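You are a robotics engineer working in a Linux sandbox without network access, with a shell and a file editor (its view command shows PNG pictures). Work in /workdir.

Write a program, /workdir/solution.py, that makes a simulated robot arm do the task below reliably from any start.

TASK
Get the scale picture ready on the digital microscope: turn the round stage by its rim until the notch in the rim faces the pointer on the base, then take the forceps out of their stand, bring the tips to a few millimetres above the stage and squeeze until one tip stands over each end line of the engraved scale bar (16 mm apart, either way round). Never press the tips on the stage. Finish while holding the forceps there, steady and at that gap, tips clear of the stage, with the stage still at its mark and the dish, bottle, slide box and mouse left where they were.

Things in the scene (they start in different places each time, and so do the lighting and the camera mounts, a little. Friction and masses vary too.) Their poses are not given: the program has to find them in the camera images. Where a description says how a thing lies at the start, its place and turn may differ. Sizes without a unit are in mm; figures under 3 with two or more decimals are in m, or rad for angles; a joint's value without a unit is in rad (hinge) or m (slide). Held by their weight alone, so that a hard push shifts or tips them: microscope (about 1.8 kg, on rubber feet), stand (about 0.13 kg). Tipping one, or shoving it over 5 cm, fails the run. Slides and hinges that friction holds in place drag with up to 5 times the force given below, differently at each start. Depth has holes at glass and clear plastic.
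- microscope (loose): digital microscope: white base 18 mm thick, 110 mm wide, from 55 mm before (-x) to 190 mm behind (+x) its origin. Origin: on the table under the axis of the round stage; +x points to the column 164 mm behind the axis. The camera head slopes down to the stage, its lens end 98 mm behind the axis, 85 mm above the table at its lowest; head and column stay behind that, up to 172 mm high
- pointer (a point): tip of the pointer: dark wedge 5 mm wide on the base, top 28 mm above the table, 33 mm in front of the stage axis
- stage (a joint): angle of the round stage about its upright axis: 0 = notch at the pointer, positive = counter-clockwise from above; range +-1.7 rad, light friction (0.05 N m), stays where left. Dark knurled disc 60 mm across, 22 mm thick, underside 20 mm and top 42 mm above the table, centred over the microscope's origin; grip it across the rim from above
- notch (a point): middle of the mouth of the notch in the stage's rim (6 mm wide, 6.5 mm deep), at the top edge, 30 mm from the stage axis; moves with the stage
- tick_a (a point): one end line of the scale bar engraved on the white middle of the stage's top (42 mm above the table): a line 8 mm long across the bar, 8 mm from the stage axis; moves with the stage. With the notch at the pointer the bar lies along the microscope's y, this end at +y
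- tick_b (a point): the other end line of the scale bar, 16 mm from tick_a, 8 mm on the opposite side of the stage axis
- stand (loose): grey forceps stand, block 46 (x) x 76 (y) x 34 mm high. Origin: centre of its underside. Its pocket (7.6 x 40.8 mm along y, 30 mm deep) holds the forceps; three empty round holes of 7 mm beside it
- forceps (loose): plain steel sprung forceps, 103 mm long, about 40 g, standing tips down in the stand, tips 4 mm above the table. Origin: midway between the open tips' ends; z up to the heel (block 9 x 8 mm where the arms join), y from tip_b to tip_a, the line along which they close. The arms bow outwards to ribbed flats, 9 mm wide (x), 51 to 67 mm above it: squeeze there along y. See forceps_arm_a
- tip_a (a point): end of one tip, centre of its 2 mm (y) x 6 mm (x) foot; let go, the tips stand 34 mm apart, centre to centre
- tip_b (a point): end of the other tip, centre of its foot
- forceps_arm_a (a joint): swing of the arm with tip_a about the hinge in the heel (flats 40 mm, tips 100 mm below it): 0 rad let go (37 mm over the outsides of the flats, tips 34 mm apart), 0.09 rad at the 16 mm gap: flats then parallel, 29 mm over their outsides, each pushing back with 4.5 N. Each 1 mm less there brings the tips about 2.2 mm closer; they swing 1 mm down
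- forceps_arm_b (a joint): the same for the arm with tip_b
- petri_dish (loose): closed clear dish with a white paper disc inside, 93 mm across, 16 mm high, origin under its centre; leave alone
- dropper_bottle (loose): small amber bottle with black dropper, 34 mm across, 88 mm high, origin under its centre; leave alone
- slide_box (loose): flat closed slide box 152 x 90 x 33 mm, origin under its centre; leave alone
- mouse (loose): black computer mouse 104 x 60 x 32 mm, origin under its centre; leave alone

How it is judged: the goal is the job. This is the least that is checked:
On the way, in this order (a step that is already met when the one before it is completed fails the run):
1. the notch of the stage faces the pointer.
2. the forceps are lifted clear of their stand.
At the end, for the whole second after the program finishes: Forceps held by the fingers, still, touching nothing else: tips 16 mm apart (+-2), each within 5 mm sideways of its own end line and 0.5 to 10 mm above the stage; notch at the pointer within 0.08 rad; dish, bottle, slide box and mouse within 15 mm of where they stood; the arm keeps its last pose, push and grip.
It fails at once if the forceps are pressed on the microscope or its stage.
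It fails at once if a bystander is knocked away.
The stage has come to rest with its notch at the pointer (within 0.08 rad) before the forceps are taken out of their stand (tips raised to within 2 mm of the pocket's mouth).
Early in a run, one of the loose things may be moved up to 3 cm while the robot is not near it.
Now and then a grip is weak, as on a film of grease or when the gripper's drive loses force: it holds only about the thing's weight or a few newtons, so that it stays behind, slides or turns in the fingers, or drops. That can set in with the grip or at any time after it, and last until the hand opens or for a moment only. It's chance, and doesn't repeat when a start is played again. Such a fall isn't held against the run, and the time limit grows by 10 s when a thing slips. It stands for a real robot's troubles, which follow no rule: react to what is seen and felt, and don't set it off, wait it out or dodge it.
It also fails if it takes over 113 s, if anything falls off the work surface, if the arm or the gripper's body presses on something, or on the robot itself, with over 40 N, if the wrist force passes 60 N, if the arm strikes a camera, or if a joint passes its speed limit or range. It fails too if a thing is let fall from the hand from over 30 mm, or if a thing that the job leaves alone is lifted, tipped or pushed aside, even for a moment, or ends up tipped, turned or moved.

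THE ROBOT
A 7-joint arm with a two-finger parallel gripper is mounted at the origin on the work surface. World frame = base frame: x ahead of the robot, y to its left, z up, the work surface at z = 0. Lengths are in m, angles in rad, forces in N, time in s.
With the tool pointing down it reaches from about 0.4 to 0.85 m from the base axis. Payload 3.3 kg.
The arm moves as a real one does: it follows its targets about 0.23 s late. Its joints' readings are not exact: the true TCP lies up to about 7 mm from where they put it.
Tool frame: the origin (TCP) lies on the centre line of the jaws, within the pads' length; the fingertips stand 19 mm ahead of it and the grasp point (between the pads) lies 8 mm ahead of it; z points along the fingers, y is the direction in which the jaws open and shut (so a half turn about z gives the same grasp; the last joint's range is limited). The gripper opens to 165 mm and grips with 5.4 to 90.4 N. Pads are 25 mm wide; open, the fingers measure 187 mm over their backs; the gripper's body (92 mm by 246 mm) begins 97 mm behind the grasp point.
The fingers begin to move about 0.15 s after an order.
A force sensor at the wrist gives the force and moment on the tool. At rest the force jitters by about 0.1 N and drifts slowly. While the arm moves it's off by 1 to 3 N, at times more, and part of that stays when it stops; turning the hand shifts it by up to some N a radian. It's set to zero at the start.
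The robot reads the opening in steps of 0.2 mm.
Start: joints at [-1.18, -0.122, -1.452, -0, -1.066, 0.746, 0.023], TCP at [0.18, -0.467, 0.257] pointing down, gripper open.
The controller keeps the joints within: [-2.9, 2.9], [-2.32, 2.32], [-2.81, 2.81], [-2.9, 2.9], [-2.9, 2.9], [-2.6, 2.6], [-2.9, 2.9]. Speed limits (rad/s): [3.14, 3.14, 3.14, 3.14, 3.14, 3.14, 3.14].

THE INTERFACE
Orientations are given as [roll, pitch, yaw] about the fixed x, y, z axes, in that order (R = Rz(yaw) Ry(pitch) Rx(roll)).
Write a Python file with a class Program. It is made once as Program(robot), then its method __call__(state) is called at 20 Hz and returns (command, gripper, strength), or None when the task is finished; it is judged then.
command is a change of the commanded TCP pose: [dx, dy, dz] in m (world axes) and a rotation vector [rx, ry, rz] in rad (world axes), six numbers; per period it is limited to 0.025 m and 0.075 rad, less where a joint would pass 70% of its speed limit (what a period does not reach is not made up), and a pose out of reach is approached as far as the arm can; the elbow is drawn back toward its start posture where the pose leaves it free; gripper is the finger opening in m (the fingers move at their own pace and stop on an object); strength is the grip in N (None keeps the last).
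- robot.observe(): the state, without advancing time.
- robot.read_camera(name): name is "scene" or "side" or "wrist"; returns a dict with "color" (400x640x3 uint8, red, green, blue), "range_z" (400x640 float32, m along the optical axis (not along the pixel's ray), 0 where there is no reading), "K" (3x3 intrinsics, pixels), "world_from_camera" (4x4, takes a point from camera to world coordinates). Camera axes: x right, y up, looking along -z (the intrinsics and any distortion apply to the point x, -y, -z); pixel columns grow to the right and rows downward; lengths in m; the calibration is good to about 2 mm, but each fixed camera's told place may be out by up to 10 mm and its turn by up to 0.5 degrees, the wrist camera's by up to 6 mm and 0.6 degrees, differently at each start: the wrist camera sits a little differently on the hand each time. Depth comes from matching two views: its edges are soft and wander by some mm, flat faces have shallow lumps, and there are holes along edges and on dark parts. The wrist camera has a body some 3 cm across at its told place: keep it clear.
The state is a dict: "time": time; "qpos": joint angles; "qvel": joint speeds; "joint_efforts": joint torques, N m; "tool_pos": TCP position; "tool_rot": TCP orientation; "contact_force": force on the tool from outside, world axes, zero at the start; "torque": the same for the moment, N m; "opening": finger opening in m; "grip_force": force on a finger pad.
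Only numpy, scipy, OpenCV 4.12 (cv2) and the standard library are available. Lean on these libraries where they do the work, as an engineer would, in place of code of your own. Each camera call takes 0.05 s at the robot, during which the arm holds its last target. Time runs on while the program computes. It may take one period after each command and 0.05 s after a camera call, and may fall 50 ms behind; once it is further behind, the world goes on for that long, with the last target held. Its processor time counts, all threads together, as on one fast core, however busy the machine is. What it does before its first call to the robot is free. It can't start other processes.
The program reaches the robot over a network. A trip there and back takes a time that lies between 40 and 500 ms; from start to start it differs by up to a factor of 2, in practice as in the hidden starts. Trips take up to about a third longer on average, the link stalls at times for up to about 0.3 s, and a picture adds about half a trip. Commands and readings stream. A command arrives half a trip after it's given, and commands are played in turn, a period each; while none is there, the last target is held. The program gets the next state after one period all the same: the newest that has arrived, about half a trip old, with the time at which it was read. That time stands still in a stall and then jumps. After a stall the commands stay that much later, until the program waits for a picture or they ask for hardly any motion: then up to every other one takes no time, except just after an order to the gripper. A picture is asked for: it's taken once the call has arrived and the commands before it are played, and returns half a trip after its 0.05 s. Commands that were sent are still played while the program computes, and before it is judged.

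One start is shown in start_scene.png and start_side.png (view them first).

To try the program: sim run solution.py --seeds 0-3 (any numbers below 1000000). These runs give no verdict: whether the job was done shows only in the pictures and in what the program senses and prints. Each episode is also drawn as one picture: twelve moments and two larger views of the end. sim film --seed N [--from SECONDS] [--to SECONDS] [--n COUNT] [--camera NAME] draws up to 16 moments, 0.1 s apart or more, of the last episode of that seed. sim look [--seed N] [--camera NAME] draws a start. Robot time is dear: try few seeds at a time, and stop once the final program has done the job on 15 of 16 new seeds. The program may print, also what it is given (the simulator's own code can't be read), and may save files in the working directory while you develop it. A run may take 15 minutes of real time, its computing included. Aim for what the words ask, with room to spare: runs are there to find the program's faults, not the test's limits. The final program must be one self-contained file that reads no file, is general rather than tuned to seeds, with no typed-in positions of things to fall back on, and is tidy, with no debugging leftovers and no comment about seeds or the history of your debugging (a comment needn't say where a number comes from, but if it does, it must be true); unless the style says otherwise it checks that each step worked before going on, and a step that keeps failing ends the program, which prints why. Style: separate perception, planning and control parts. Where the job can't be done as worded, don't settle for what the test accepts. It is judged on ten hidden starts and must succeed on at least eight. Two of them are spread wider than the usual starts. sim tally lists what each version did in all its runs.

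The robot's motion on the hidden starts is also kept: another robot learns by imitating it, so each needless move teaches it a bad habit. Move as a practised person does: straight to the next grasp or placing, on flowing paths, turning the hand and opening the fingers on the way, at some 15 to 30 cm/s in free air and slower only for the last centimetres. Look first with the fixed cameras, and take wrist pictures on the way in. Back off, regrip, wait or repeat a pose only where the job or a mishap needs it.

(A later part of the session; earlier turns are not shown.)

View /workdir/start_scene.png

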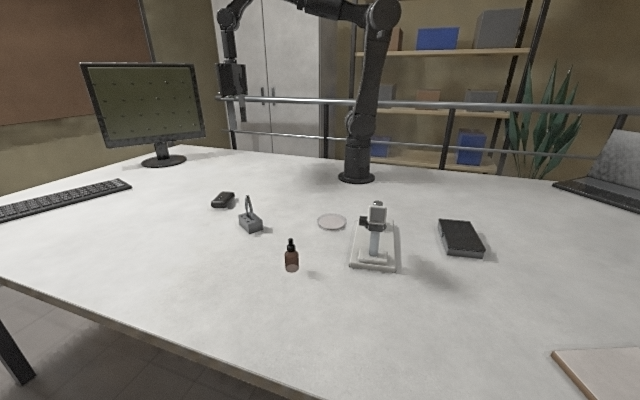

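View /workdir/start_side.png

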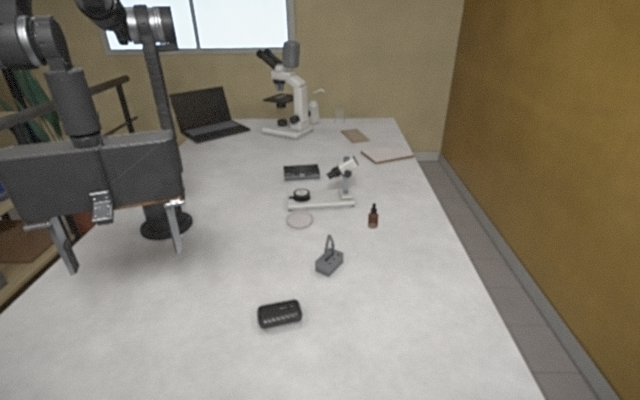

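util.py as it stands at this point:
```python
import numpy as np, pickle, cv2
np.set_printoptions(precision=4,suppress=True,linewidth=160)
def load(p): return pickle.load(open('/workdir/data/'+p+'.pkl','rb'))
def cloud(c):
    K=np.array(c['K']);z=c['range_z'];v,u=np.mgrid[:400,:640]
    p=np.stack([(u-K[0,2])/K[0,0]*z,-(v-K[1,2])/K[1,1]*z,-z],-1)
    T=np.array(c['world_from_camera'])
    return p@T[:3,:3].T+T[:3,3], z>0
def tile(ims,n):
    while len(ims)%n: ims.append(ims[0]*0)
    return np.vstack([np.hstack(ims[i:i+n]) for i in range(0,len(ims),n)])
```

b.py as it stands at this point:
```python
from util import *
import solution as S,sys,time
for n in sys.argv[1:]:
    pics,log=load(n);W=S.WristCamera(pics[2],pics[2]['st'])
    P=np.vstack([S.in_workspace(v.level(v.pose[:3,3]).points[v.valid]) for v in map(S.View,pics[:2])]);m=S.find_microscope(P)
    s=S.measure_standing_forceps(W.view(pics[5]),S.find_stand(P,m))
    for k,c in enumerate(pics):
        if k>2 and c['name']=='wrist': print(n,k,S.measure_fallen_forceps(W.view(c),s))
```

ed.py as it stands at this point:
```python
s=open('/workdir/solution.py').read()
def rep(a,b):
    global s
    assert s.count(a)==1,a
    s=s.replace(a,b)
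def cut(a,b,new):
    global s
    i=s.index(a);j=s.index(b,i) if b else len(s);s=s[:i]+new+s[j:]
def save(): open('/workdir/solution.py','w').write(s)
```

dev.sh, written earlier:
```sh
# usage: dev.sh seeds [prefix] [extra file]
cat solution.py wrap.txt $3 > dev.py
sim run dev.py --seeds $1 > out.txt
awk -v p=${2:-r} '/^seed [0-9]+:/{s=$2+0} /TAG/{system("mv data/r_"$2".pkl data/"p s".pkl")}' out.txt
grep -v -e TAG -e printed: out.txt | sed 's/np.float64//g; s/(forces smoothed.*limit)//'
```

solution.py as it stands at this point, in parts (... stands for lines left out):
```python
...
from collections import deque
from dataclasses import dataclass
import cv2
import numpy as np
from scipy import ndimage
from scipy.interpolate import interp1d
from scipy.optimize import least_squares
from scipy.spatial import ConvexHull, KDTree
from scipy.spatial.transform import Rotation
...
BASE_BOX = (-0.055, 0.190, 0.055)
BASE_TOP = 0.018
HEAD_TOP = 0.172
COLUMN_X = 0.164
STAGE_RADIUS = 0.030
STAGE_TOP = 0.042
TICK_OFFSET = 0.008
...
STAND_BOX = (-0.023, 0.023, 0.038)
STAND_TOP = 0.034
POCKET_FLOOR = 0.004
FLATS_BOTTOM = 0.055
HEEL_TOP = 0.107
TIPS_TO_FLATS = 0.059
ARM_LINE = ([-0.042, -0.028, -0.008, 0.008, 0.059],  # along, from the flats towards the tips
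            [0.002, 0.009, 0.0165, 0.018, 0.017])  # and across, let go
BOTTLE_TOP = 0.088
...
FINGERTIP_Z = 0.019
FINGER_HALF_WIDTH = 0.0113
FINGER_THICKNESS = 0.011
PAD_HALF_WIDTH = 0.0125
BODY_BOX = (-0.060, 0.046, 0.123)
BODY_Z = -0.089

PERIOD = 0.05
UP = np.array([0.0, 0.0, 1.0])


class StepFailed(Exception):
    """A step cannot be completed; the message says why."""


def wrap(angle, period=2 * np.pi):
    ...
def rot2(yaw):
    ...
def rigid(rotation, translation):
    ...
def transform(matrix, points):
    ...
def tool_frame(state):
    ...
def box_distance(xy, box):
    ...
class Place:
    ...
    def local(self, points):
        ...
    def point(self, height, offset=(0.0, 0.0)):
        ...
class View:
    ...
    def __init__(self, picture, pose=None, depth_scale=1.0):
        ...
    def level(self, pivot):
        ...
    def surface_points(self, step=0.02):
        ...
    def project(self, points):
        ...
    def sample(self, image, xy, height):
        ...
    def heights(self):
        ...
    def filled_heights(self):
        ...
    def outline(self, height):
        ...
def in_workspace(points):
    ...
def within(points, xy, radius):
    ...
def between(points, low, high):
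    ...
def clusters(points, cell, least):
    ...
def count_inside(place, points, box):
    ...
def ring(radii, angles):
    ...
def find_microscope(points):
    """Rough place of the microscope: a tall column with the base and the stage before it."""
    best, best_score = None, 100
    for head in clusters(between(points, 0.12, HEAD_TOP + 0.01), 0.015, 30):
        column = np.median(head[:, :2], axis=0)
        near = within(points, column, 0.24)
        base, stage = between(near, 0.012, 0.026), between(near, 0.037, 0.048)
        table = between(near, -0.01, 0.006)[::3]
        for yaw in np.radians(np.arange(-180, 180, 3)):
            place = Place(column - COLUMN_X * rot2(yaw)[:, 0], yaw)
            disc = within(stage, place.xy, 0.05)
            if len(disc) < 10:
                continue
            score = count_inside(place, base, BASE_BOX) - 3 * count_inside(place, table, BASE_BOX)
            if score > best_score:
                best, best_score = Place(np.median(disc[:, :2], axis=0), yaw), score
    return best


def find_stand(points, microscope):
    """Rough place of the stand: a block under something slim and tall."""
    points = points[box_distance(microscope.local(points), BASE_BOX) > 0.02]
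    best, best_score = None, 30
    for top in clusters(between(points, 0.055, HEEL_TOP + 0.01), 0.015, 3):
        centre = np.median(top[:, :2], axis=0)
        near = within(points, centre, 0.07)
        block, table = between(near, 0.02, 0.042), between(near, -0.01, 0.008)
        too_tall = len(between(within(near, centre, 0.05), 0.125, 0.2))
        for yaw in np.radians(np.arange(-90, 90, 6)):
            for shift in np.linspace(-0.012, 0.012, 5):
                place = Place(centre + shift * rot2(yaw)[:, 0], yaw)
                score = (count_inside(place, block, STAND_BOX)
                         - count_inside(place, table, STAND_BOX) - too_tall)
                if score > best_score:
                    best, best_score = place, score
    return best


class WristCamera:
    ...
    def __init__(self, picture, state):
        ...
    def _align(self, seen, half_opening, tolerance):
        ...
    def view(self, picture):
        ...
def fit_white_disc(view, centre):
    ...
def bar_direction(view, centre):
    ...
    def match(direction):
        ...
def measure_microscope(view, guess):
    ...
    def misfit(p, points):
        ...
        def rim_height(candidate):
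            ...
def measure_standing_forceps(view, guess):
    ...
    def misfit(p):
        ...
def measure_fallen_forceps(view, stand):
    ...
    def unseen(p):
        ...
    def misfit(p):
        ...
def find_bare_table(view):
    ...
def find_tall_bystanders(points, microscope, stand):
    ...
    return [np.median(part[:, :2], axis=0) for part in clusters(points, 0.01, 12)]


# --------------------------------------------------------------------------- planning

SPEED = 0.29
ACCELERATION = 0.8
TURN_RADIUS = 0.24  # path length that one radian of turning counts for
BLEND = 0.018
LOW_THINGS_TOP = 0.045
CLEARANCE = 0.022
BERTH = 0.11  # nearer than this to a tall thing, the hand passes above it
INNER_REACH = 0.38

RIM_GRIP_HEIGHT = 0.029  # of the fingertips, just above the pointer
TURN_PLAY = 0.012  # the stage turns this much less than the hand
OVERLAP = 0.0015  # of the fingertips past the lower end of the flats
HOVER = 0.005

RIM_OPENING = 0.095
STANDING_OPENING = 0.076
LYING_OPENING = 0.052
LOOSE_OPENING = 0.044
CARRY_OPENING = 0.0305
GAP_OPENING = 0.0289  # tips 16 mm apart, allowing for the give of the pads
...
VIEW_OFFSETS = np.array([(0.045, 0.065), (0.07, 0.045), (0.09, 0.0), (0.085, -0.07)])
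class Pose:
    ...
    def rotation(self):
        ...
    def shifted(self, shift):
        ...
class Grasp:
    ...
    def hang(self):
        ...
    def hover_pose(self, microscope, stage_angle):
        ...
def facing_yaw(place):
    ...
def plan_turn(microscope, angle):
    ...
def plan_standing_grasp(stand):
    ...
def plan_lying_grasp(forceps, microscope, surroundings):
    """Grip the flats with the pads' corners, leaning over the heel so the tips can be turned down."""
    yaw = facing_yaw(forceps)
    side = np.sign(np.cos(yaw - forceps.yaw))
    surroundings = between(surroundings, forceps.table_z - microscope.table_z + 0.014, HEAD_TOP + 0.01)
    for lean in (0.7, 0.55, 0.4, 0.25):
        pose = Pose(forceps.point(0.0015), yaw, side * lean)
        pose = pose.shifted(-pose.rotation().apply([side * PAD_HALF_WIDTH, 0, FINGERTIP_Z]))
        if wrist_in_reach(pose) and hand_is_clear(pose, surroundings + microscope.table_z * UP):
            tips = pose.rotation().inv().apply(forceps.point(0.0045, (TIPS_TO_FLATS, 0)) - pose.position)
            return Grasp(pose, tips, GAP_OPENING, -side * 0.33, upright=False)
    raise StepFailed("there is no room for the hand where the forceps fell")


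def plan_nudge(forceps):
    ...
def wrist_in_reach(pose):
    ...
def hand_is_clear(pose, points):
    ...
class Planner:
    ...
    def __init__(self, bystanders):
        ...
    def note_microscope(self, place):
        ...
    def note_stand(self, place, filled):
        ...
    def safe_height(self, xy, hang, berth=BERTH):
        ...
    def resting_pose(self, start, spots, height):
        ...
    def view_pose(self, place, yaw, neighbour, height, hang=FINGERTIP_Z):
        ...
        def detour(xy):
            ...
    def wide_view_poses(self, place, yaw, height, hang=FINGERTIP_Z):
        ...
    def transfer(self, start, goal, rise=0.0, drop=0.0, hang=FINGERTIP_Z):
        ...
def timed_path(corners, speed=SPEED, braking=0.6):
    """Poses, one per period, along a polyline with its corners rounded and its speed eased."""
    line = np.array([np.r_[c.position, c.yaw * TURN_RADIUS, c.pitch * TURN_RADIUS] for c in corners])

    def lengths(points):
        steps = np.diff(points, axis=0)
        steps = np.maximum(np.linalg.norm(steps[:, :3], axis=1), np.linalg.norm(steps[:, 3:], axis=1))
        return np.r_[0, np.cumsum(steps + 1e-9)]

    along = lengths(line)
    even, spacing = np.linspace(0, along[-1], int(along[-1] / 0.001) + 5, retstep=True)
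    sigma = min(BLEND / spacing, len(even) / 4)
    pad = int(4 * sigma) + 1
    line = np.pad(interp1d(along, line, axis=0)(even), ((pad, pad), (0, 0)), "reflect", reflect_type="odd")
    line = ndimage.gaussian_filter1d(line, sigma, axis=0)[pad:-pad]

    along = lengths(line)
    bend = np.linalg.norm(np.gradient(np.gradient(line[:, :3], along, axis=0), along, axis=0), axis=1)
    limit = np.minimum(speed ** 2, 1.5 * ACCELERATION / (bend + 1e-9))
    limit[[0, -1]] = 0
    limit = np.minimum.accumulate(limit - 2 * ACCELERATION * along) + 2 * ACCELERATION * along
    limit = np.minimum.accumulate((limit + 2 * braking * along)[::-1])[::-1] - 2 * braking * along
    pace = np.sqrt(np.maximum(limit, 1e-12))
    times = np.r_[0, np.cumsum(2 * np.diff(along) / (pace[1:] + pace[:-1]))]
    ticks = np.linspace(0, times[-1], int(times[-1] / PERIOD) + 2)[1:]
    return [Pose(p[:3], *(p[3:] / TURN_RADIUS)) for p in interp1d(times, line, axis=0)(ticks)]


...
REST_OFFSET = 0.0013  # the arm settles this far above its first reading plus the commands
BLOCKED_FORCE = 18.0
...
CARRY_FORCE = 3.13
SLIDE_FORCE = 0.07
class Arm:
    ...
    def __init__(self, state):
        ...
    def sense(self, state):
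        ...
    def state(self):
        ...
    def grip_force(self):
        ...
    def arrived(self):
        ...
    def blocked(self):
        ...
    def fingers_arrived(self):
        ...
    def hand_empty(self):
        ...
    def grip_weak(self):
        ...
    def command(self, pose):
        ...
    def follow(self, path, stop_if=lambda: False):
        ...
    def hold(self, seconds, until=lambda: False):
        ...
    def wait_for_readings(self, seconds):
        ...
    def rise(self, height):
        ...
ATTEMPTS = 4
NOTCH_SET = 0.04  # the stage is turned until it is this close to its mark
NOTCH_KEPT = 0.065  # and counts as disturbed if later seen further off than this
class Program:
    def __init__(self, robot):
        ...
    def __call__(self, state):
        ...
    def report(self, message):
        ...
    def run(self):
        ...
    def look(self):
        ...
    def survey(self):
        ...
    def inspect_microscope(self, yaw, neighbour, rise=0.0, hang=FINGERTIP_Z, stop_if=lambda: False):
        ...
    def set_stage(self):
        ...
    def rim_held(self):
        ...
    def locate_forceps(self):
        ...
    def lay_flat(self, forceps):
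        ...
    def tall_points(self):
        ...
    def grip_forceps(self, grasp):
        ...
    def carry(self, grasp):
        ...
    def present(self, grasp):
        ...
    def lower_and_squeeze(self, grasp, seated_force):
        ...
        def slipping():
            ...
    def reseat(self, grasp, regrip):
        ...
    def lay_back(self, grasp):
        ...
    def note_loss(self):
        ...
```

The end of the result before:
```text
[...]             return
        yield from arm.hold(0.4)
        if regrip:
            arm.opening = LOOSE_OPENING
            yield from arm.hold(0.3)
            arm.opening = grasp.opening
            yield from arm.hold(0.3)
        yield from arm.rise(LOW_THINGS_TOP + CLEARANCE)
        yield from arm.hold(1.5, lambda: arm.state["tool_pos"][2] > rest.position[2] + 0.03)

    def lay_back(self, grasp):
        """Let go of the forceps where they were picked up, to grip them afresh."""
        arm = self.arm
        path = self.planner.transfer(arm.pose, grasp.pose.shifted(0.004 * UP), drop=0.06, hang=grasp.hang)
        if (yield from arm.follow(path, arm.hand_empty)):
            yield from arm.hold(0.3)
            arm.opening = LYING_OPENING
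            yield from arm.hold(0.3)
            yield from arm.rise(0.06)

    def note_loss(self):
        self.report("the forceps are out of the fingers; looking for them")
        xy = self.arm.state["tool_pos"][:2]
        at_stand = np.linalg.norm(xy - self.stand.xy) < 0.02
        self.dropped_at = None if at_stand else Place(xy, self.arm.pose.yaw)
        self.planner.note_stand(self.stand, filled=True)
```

```bash
cd /workdir; cat > b.py <<'E'
from util import *
import solution as S,sys
ims=[]
for n in sys.argv[1:]:
    pics,log=load(n);W=S.WristCamera(pics[2],pics[2]['st'])
    P=np.vstack([S.in_workspace(v.level(v.pose[:3,3]).points[v.valid]) for v in map(S.View,pics[:2])]);m=S.find_microscope(P)
    s=S.measure_standing_forceps(W.view(pics[5]),S.find_stand(P,m))
    m=S.measure_microscope(W.view(pics[-4]),m)[0];f,_=S.measure_fallen_forceps(W.view(pics[-5]),s)
    L=[(st,p) for st,p,o in log if st['time']>pics[-5]['st']['time']];k=[i for i,(st,p) in enumerate(L) if st['grip_force']>2][0];st,p=L[k]
    g=S.Pose(p[:3],*p[3:]);tips=g.rotation().inv().apply([f.point(.0045,(x,0))-g.position for x in(-.044,.059)])
    print(n,p,'err',(st['tool_pos']-p[:3])*1e3,st['contact_force'],np.round([a['grip_force'] for a,_ in L[k::10]],2))
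    v=W.view(pics[-3]);ang=np.radians(np.arange(0,360,3));sp=m.xy+S.ring(np.arange(.017,.028,.0002),ang)
    h=v.sample(v.heights(),sp,.042);ok=(np.mean(abs(h-.042)<.002,1)>.8)&~(h>.05).any(1)
    e=sp[np.arange(len(ang)),S.ndimage.gaussian_filter1d(v.sample(v.gray,sp,.042),3,order=1).argmin(1)][ok]
    if ok.sum()>5: print('  stage seen at',m.local(S.least_squares(lambda p:np.hypot(*(e-p).T)-.023,m.xy,loss='soft_l1',f_scale=3e-4).x)*1e3,ok.sum())
    print('  z',v.table_z,m.table_z,'tilt',m.local(np.r_[m.xy,0]+S.Rotation.from_matrix(v.pose[:3,:3]@(pics[-3]['world_from_camera']@np.linalg.inv(W.told_mount)@W.mount)[:3,:3].T).as_rotvec()))
    for c in pics[-4:-2]:
        Q=S.View(c,W.mount,W.depth_scale);Q=Q.points[Q.valid];Q=Q[(abs(Q[:,1])<.0145)&(abs(Q[:,0])<.08)&(abs(Q[:,2]-.01)<.06)]
        im=np.zeros((360,480,3),'u1');px=lambda q:(int(240+q[0]*3000),int(150+q[2]*3000))
        for q in Q: cv2.circle(im,px(q),1,(255,255,255),-1)
        cv2.line(im,px(tips[0]),px(tips[1]),(0,0,255));cv2.rectangle(im,px([-.0113,0,-.05]),px([.0113,0,.019]),(0,255,0))
        ims+=[im,cv2.resize(c['color'][150:300,220:420,::-1],(480,360))]
cv2.imwrite('pics/a.png',tile(ims,4))
E
python3 b.py j0 j1 j3 j5
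```

View /workdir/pics/a.png

```text
j0 [ 0.381   0.1437  0.0282  0.7759 -0.4   ] err [0.1339 0.2154 1.1397] [-2.8503 -2.7315  3.7049] [2.7  4.34 3.68 3.69 3.69 3.7  3.7  3.7  3.71 3.71 3.71 3.71]
  z 0.003914399916346845 0.004296955821935622 tilt [-0.0082  0.0001]
j1 [ 0.3451 -0.0865  0.028   0.8141  0.7   ] err [ 0.7688 -0.2199  0.8925] [-0.889   1.3183  5.8466] [3.84 3.99 3.94 3.94 3.96 3.96 3.97 3.97 3.97]
  stage seen at [0.0253 0.109 ] 46
  z 0.0042686003542385526 0.004110942467634354 tilt [-0.0011  0.0066]
j3 [ 0.4028 -0.2056  0.0284  0.8597  0.7   ] err [0.2504 0.042  1.0579] [-0.9105 -0.7442  1.878 ] [3.42 4.23 4.06 4.07 4.09 4.09 4.1  4.1  4.1 ]
  stage seen at [0.2699 0.7035] 59
  z 0.004373681564710047 0.004249603963290632 tilt [0.0051 0.006 ]
j5 [ 0.5641 -0.1474  0.028  -1.2818 -0.4   ] err [0.0278 0.0619 1.0837] [ 0.0947 -0.6604  2.3984] [2.43 4.03 3.81 3.81 3.83 3.83 3.83 3.83 3.84 3.84 3.84 3.84]
  z 0.004505185160142894 0.004100160778186868 tilt [-0.0016  0.0062]
```

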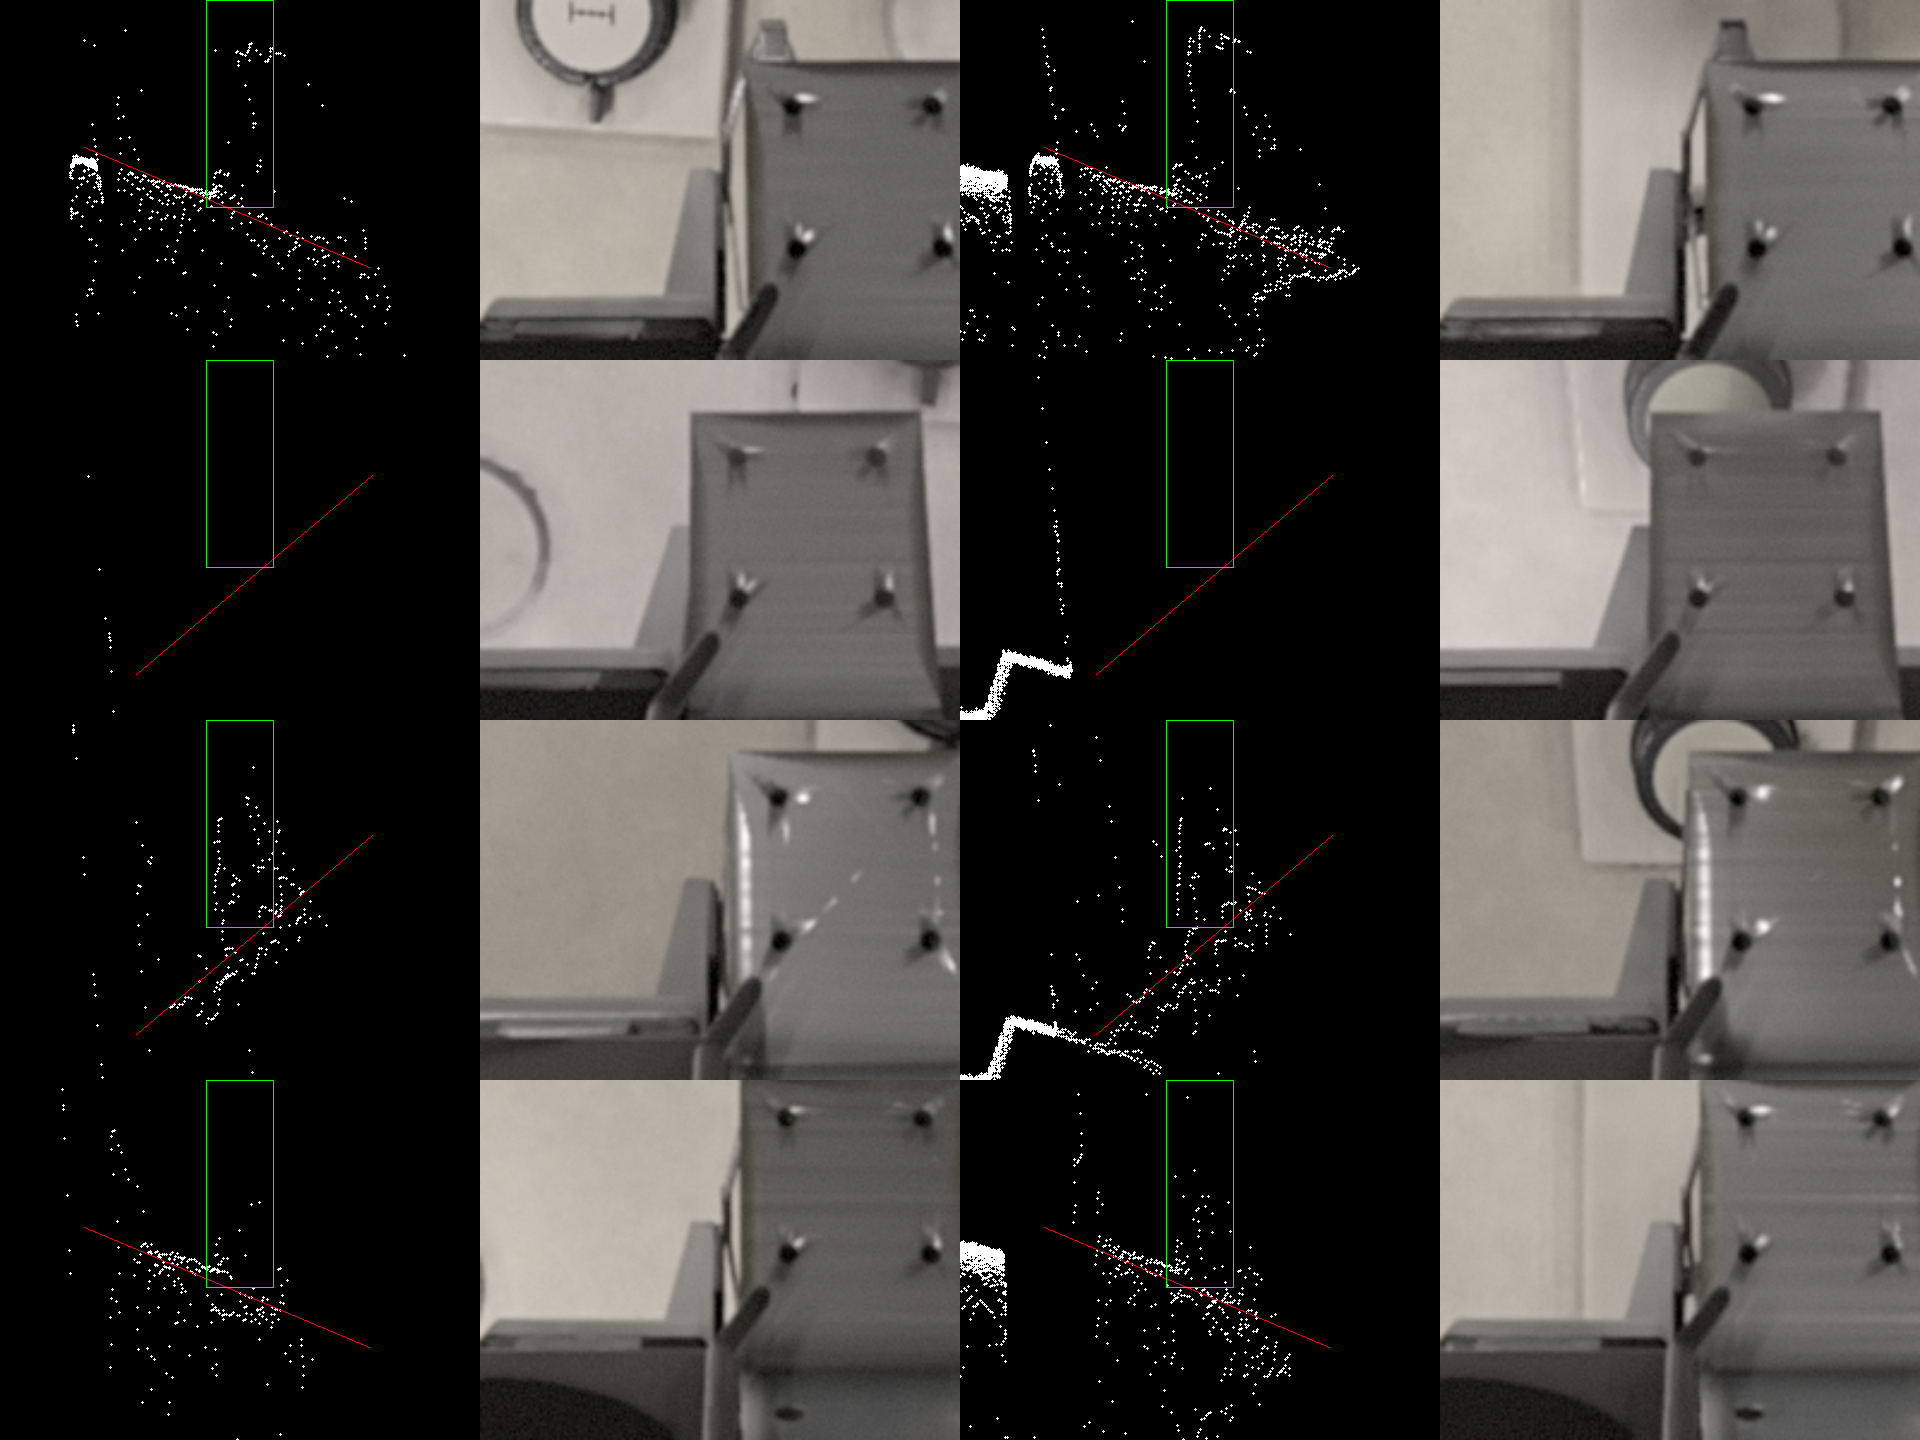

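```bash
cd /workdir; cat > c.py <<'E'
from util import *
import solution as S,sys
for n in sys.argv[1:]:
    pics,log=load(n);W=S.WristCamera(pics[2],pics[2]['st'])
    P=np.vstack([S.in_workspace(v.level(v.pose[:3,3]).points[v.valid]) for v in map(S.View,pics[:2])]);m=S.find_microscope(P)
    s=S.measure_standing_forceps(W.view(pics[5]),S.find_stand(P,m));v=W.view(pics[-5]);f,_=S.measure_fallen_forceps(v,s)
    Q=S.between(S.within(v.points[v.valid],f.xy,.07),.003,.012);q=f.local(Q)*1e3
    print(n,np.percentile(q[:,0],[0,1,99,100]).round(1),[round(float(abs(q[abs(q[:,0]-x)<2,1]).mean()),1) for x in(-40,-28,-18,-8,0,8,30,54)])
E
python3 c.py j0 j1 j3 j5
```

```text
j0 [-69.  -64.3  58.   61.1] [10.0, 14.7, 12.9, 16.2, 17.3, 20.2, 17.1, 16.8]
j1 [-67.  -63.3  57.2  60.1] [9.8, 9.3, 12.7, 16.3, 17.2, 18.0, 17.4, 16.9]
j3 [-43.2 -42.   57.3  59.5] [2.7, 9.3, 13.3, 15.7, 16.3, 17.8, 19.6, 17.0]
j5 [-67.5 -65.   56.4  59. ] [5.4, 19.1, 18.3, 21.7, 16.5, 17.3, 17.0, 16.7]
```

```bash
cd /workdir; python3 - <<'E'
from ed import *
rep('''leaning over the heel so the tips can be turned down."""''','''leaning over the heel so the tips can be turned down.

    The corners go to the flats' heel end and squeeze a little more, or the heel's weight turns them.
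    """''')
rep("forceps.point(0.0015), yaw","forceps.point(0.0015, (-0.008, 0)), yaw")
rep("tips, GAP_OPENING, -side","tips, GAP_OPENING - 0.0002, -side")
rep("TURN_RADIUS = 0.24  # path length that one radian of turning counts for","TURN_RADII = np.array([0.25, 0.45])  # path length that a radian of yaw and of pitch counts for")
rep("c.yaw * TURN_RADIUS, c.pitch * TURN_RADIUS]","TURN_RADII * (c.yaw, c.pitch)]")
rep("/ TURN_RADIUS","/ TURN_RADII")
rep("            if len(disc) < 10:","            if len(disc) < 10 or np.linalg.norm(place.xy) > OUTER_REACH:")
rep("        centre = np.median(top[:, :2], axis=0)\n","        centre = np.median(top[:, :2], axis=0)\n        if np.linalg.norm(centre) > OUTER_REACH:\n            continue\n")
rep("INNER_REACH = 0.38\n","")
rep("PERIOD = 0.05\n","INNER_REACH = 0.38\nOUTER_REACH = 0.88\nPERIOD = 0.05\n")
save()
E
sed -i "s/11931893:'slide'/11931893:'behind'/; s/11908586:'drive'/11908586:'drop4'/" inj.txt; bash dev.sh 0-5 k inj.txt; python3 b.py k0 k1 k3 k5; cp pics/a.png pics/b.png; python3 ov.py k{0..5}
```

View /workdir/pics/a.png

```text
seed 0: ran (32.84 s, 0.42 s of it while the program computed)
  peaks : {'wrist_N': 7.39, 'joint_speed': 0.53}
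    MODE drop3
    16.2 s: the forceps are out of the fingers; looking for them
    Giving up: the forceps are neither in their stand nor lying flat in sight
    end 76.07 0.0 [ 91.2 -67.4   0.9]
seed 1: ran (34.56 s, 0.35 s of it while the program computed)
  peaks : {'wrist_N': 8.75, 'joint_speed': 0.6}
    MODE drop
    18.0 s: the forceps are out of the fingers; looking for them
    31.3 s: holding the forceps over the scale bar, notch -0.005 rad off
    end 29.02 4.4 [0.3 0.2 0.2]
seed 2: ran (31.81 s, 0.28 s of it while the program computed)
  peaks : {'wrist_N': 8.39, 'joint_speed': 0.29}
    MODE behind
    17.7 s: the forceps are out of the fingers; looking for them
    28.4 s: holding the forceps over the scale bar, notch -0.010 rad off
    end 29.02 4.39 [0.3 0.4 0. ]
seed 3: ran (28.83 s, 0.23 s of it while the program computed)
  peaks : {'wrist_N': 6.36, 'joint_speed': 0.32}
    MODE drop4
    16.7 s: the forceps are out of the fingers; looking for them
    25.8 s: holding the forceps over the scale bar, notch +0.008 rad off
    end 29.02 4.81 [0.2 0.2 0.1]
seed 4: ran (30.55 s, 0.25 s of it while the program computed)
  peaks : {'wrist_N': 8.57, 'joint_speed': 0.39}
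    MODE drop4
    18.2 s: the forceps are out of the fingers; looking for them
    27.1 s: holding the forceps over the scale bar, notch -0.004 rad off
    end 29.02 4.65 [ 0.3  0.3 -0.1]
seed 5: ran (35.13 s, 0.26 s of it while the program computed)
  peaks : {'wrist_N': 8.02, 'joint_speed': 0.44}
    MODE drop2
    20.2 s: the forceps are out of the fingers; looking for them
    31.4 s: holding the forceps over the scale bar, notch -0.017 rad off
    end 29.02 4.86 [0.1 0.1 0.1]
seed 0 drawn, picture: /workdir/pics/film_48_0.png
seed 1 drawn, picture: /workdir/pics/film_48_1.png
seed 2 drawn, picture: /workdir/pics/film_48_2.png
seed 3 drawn, picture: /workdir/pics/film_48_3.png
seed 4 drawn, picture: /workdir/pics/film_48_4.png
seed 5 drawn, picture: /workdir/pics/film_48_5.png
6 run
Traceback (most recent call last):
  File "/workdir/b.py", line 8, in <module>
    m=S.measure_microscope(W.view(pics[-4]),m)[0];f,_=S.measure_fallen_forceps(W.view(pics[-5]),s)
      ~~~~~~~~~~~~~~~~~~~~~~~~~~~~~~~~~~~~~~~~^^^
TypeError: 'NoneType' object is not subscriptable
```

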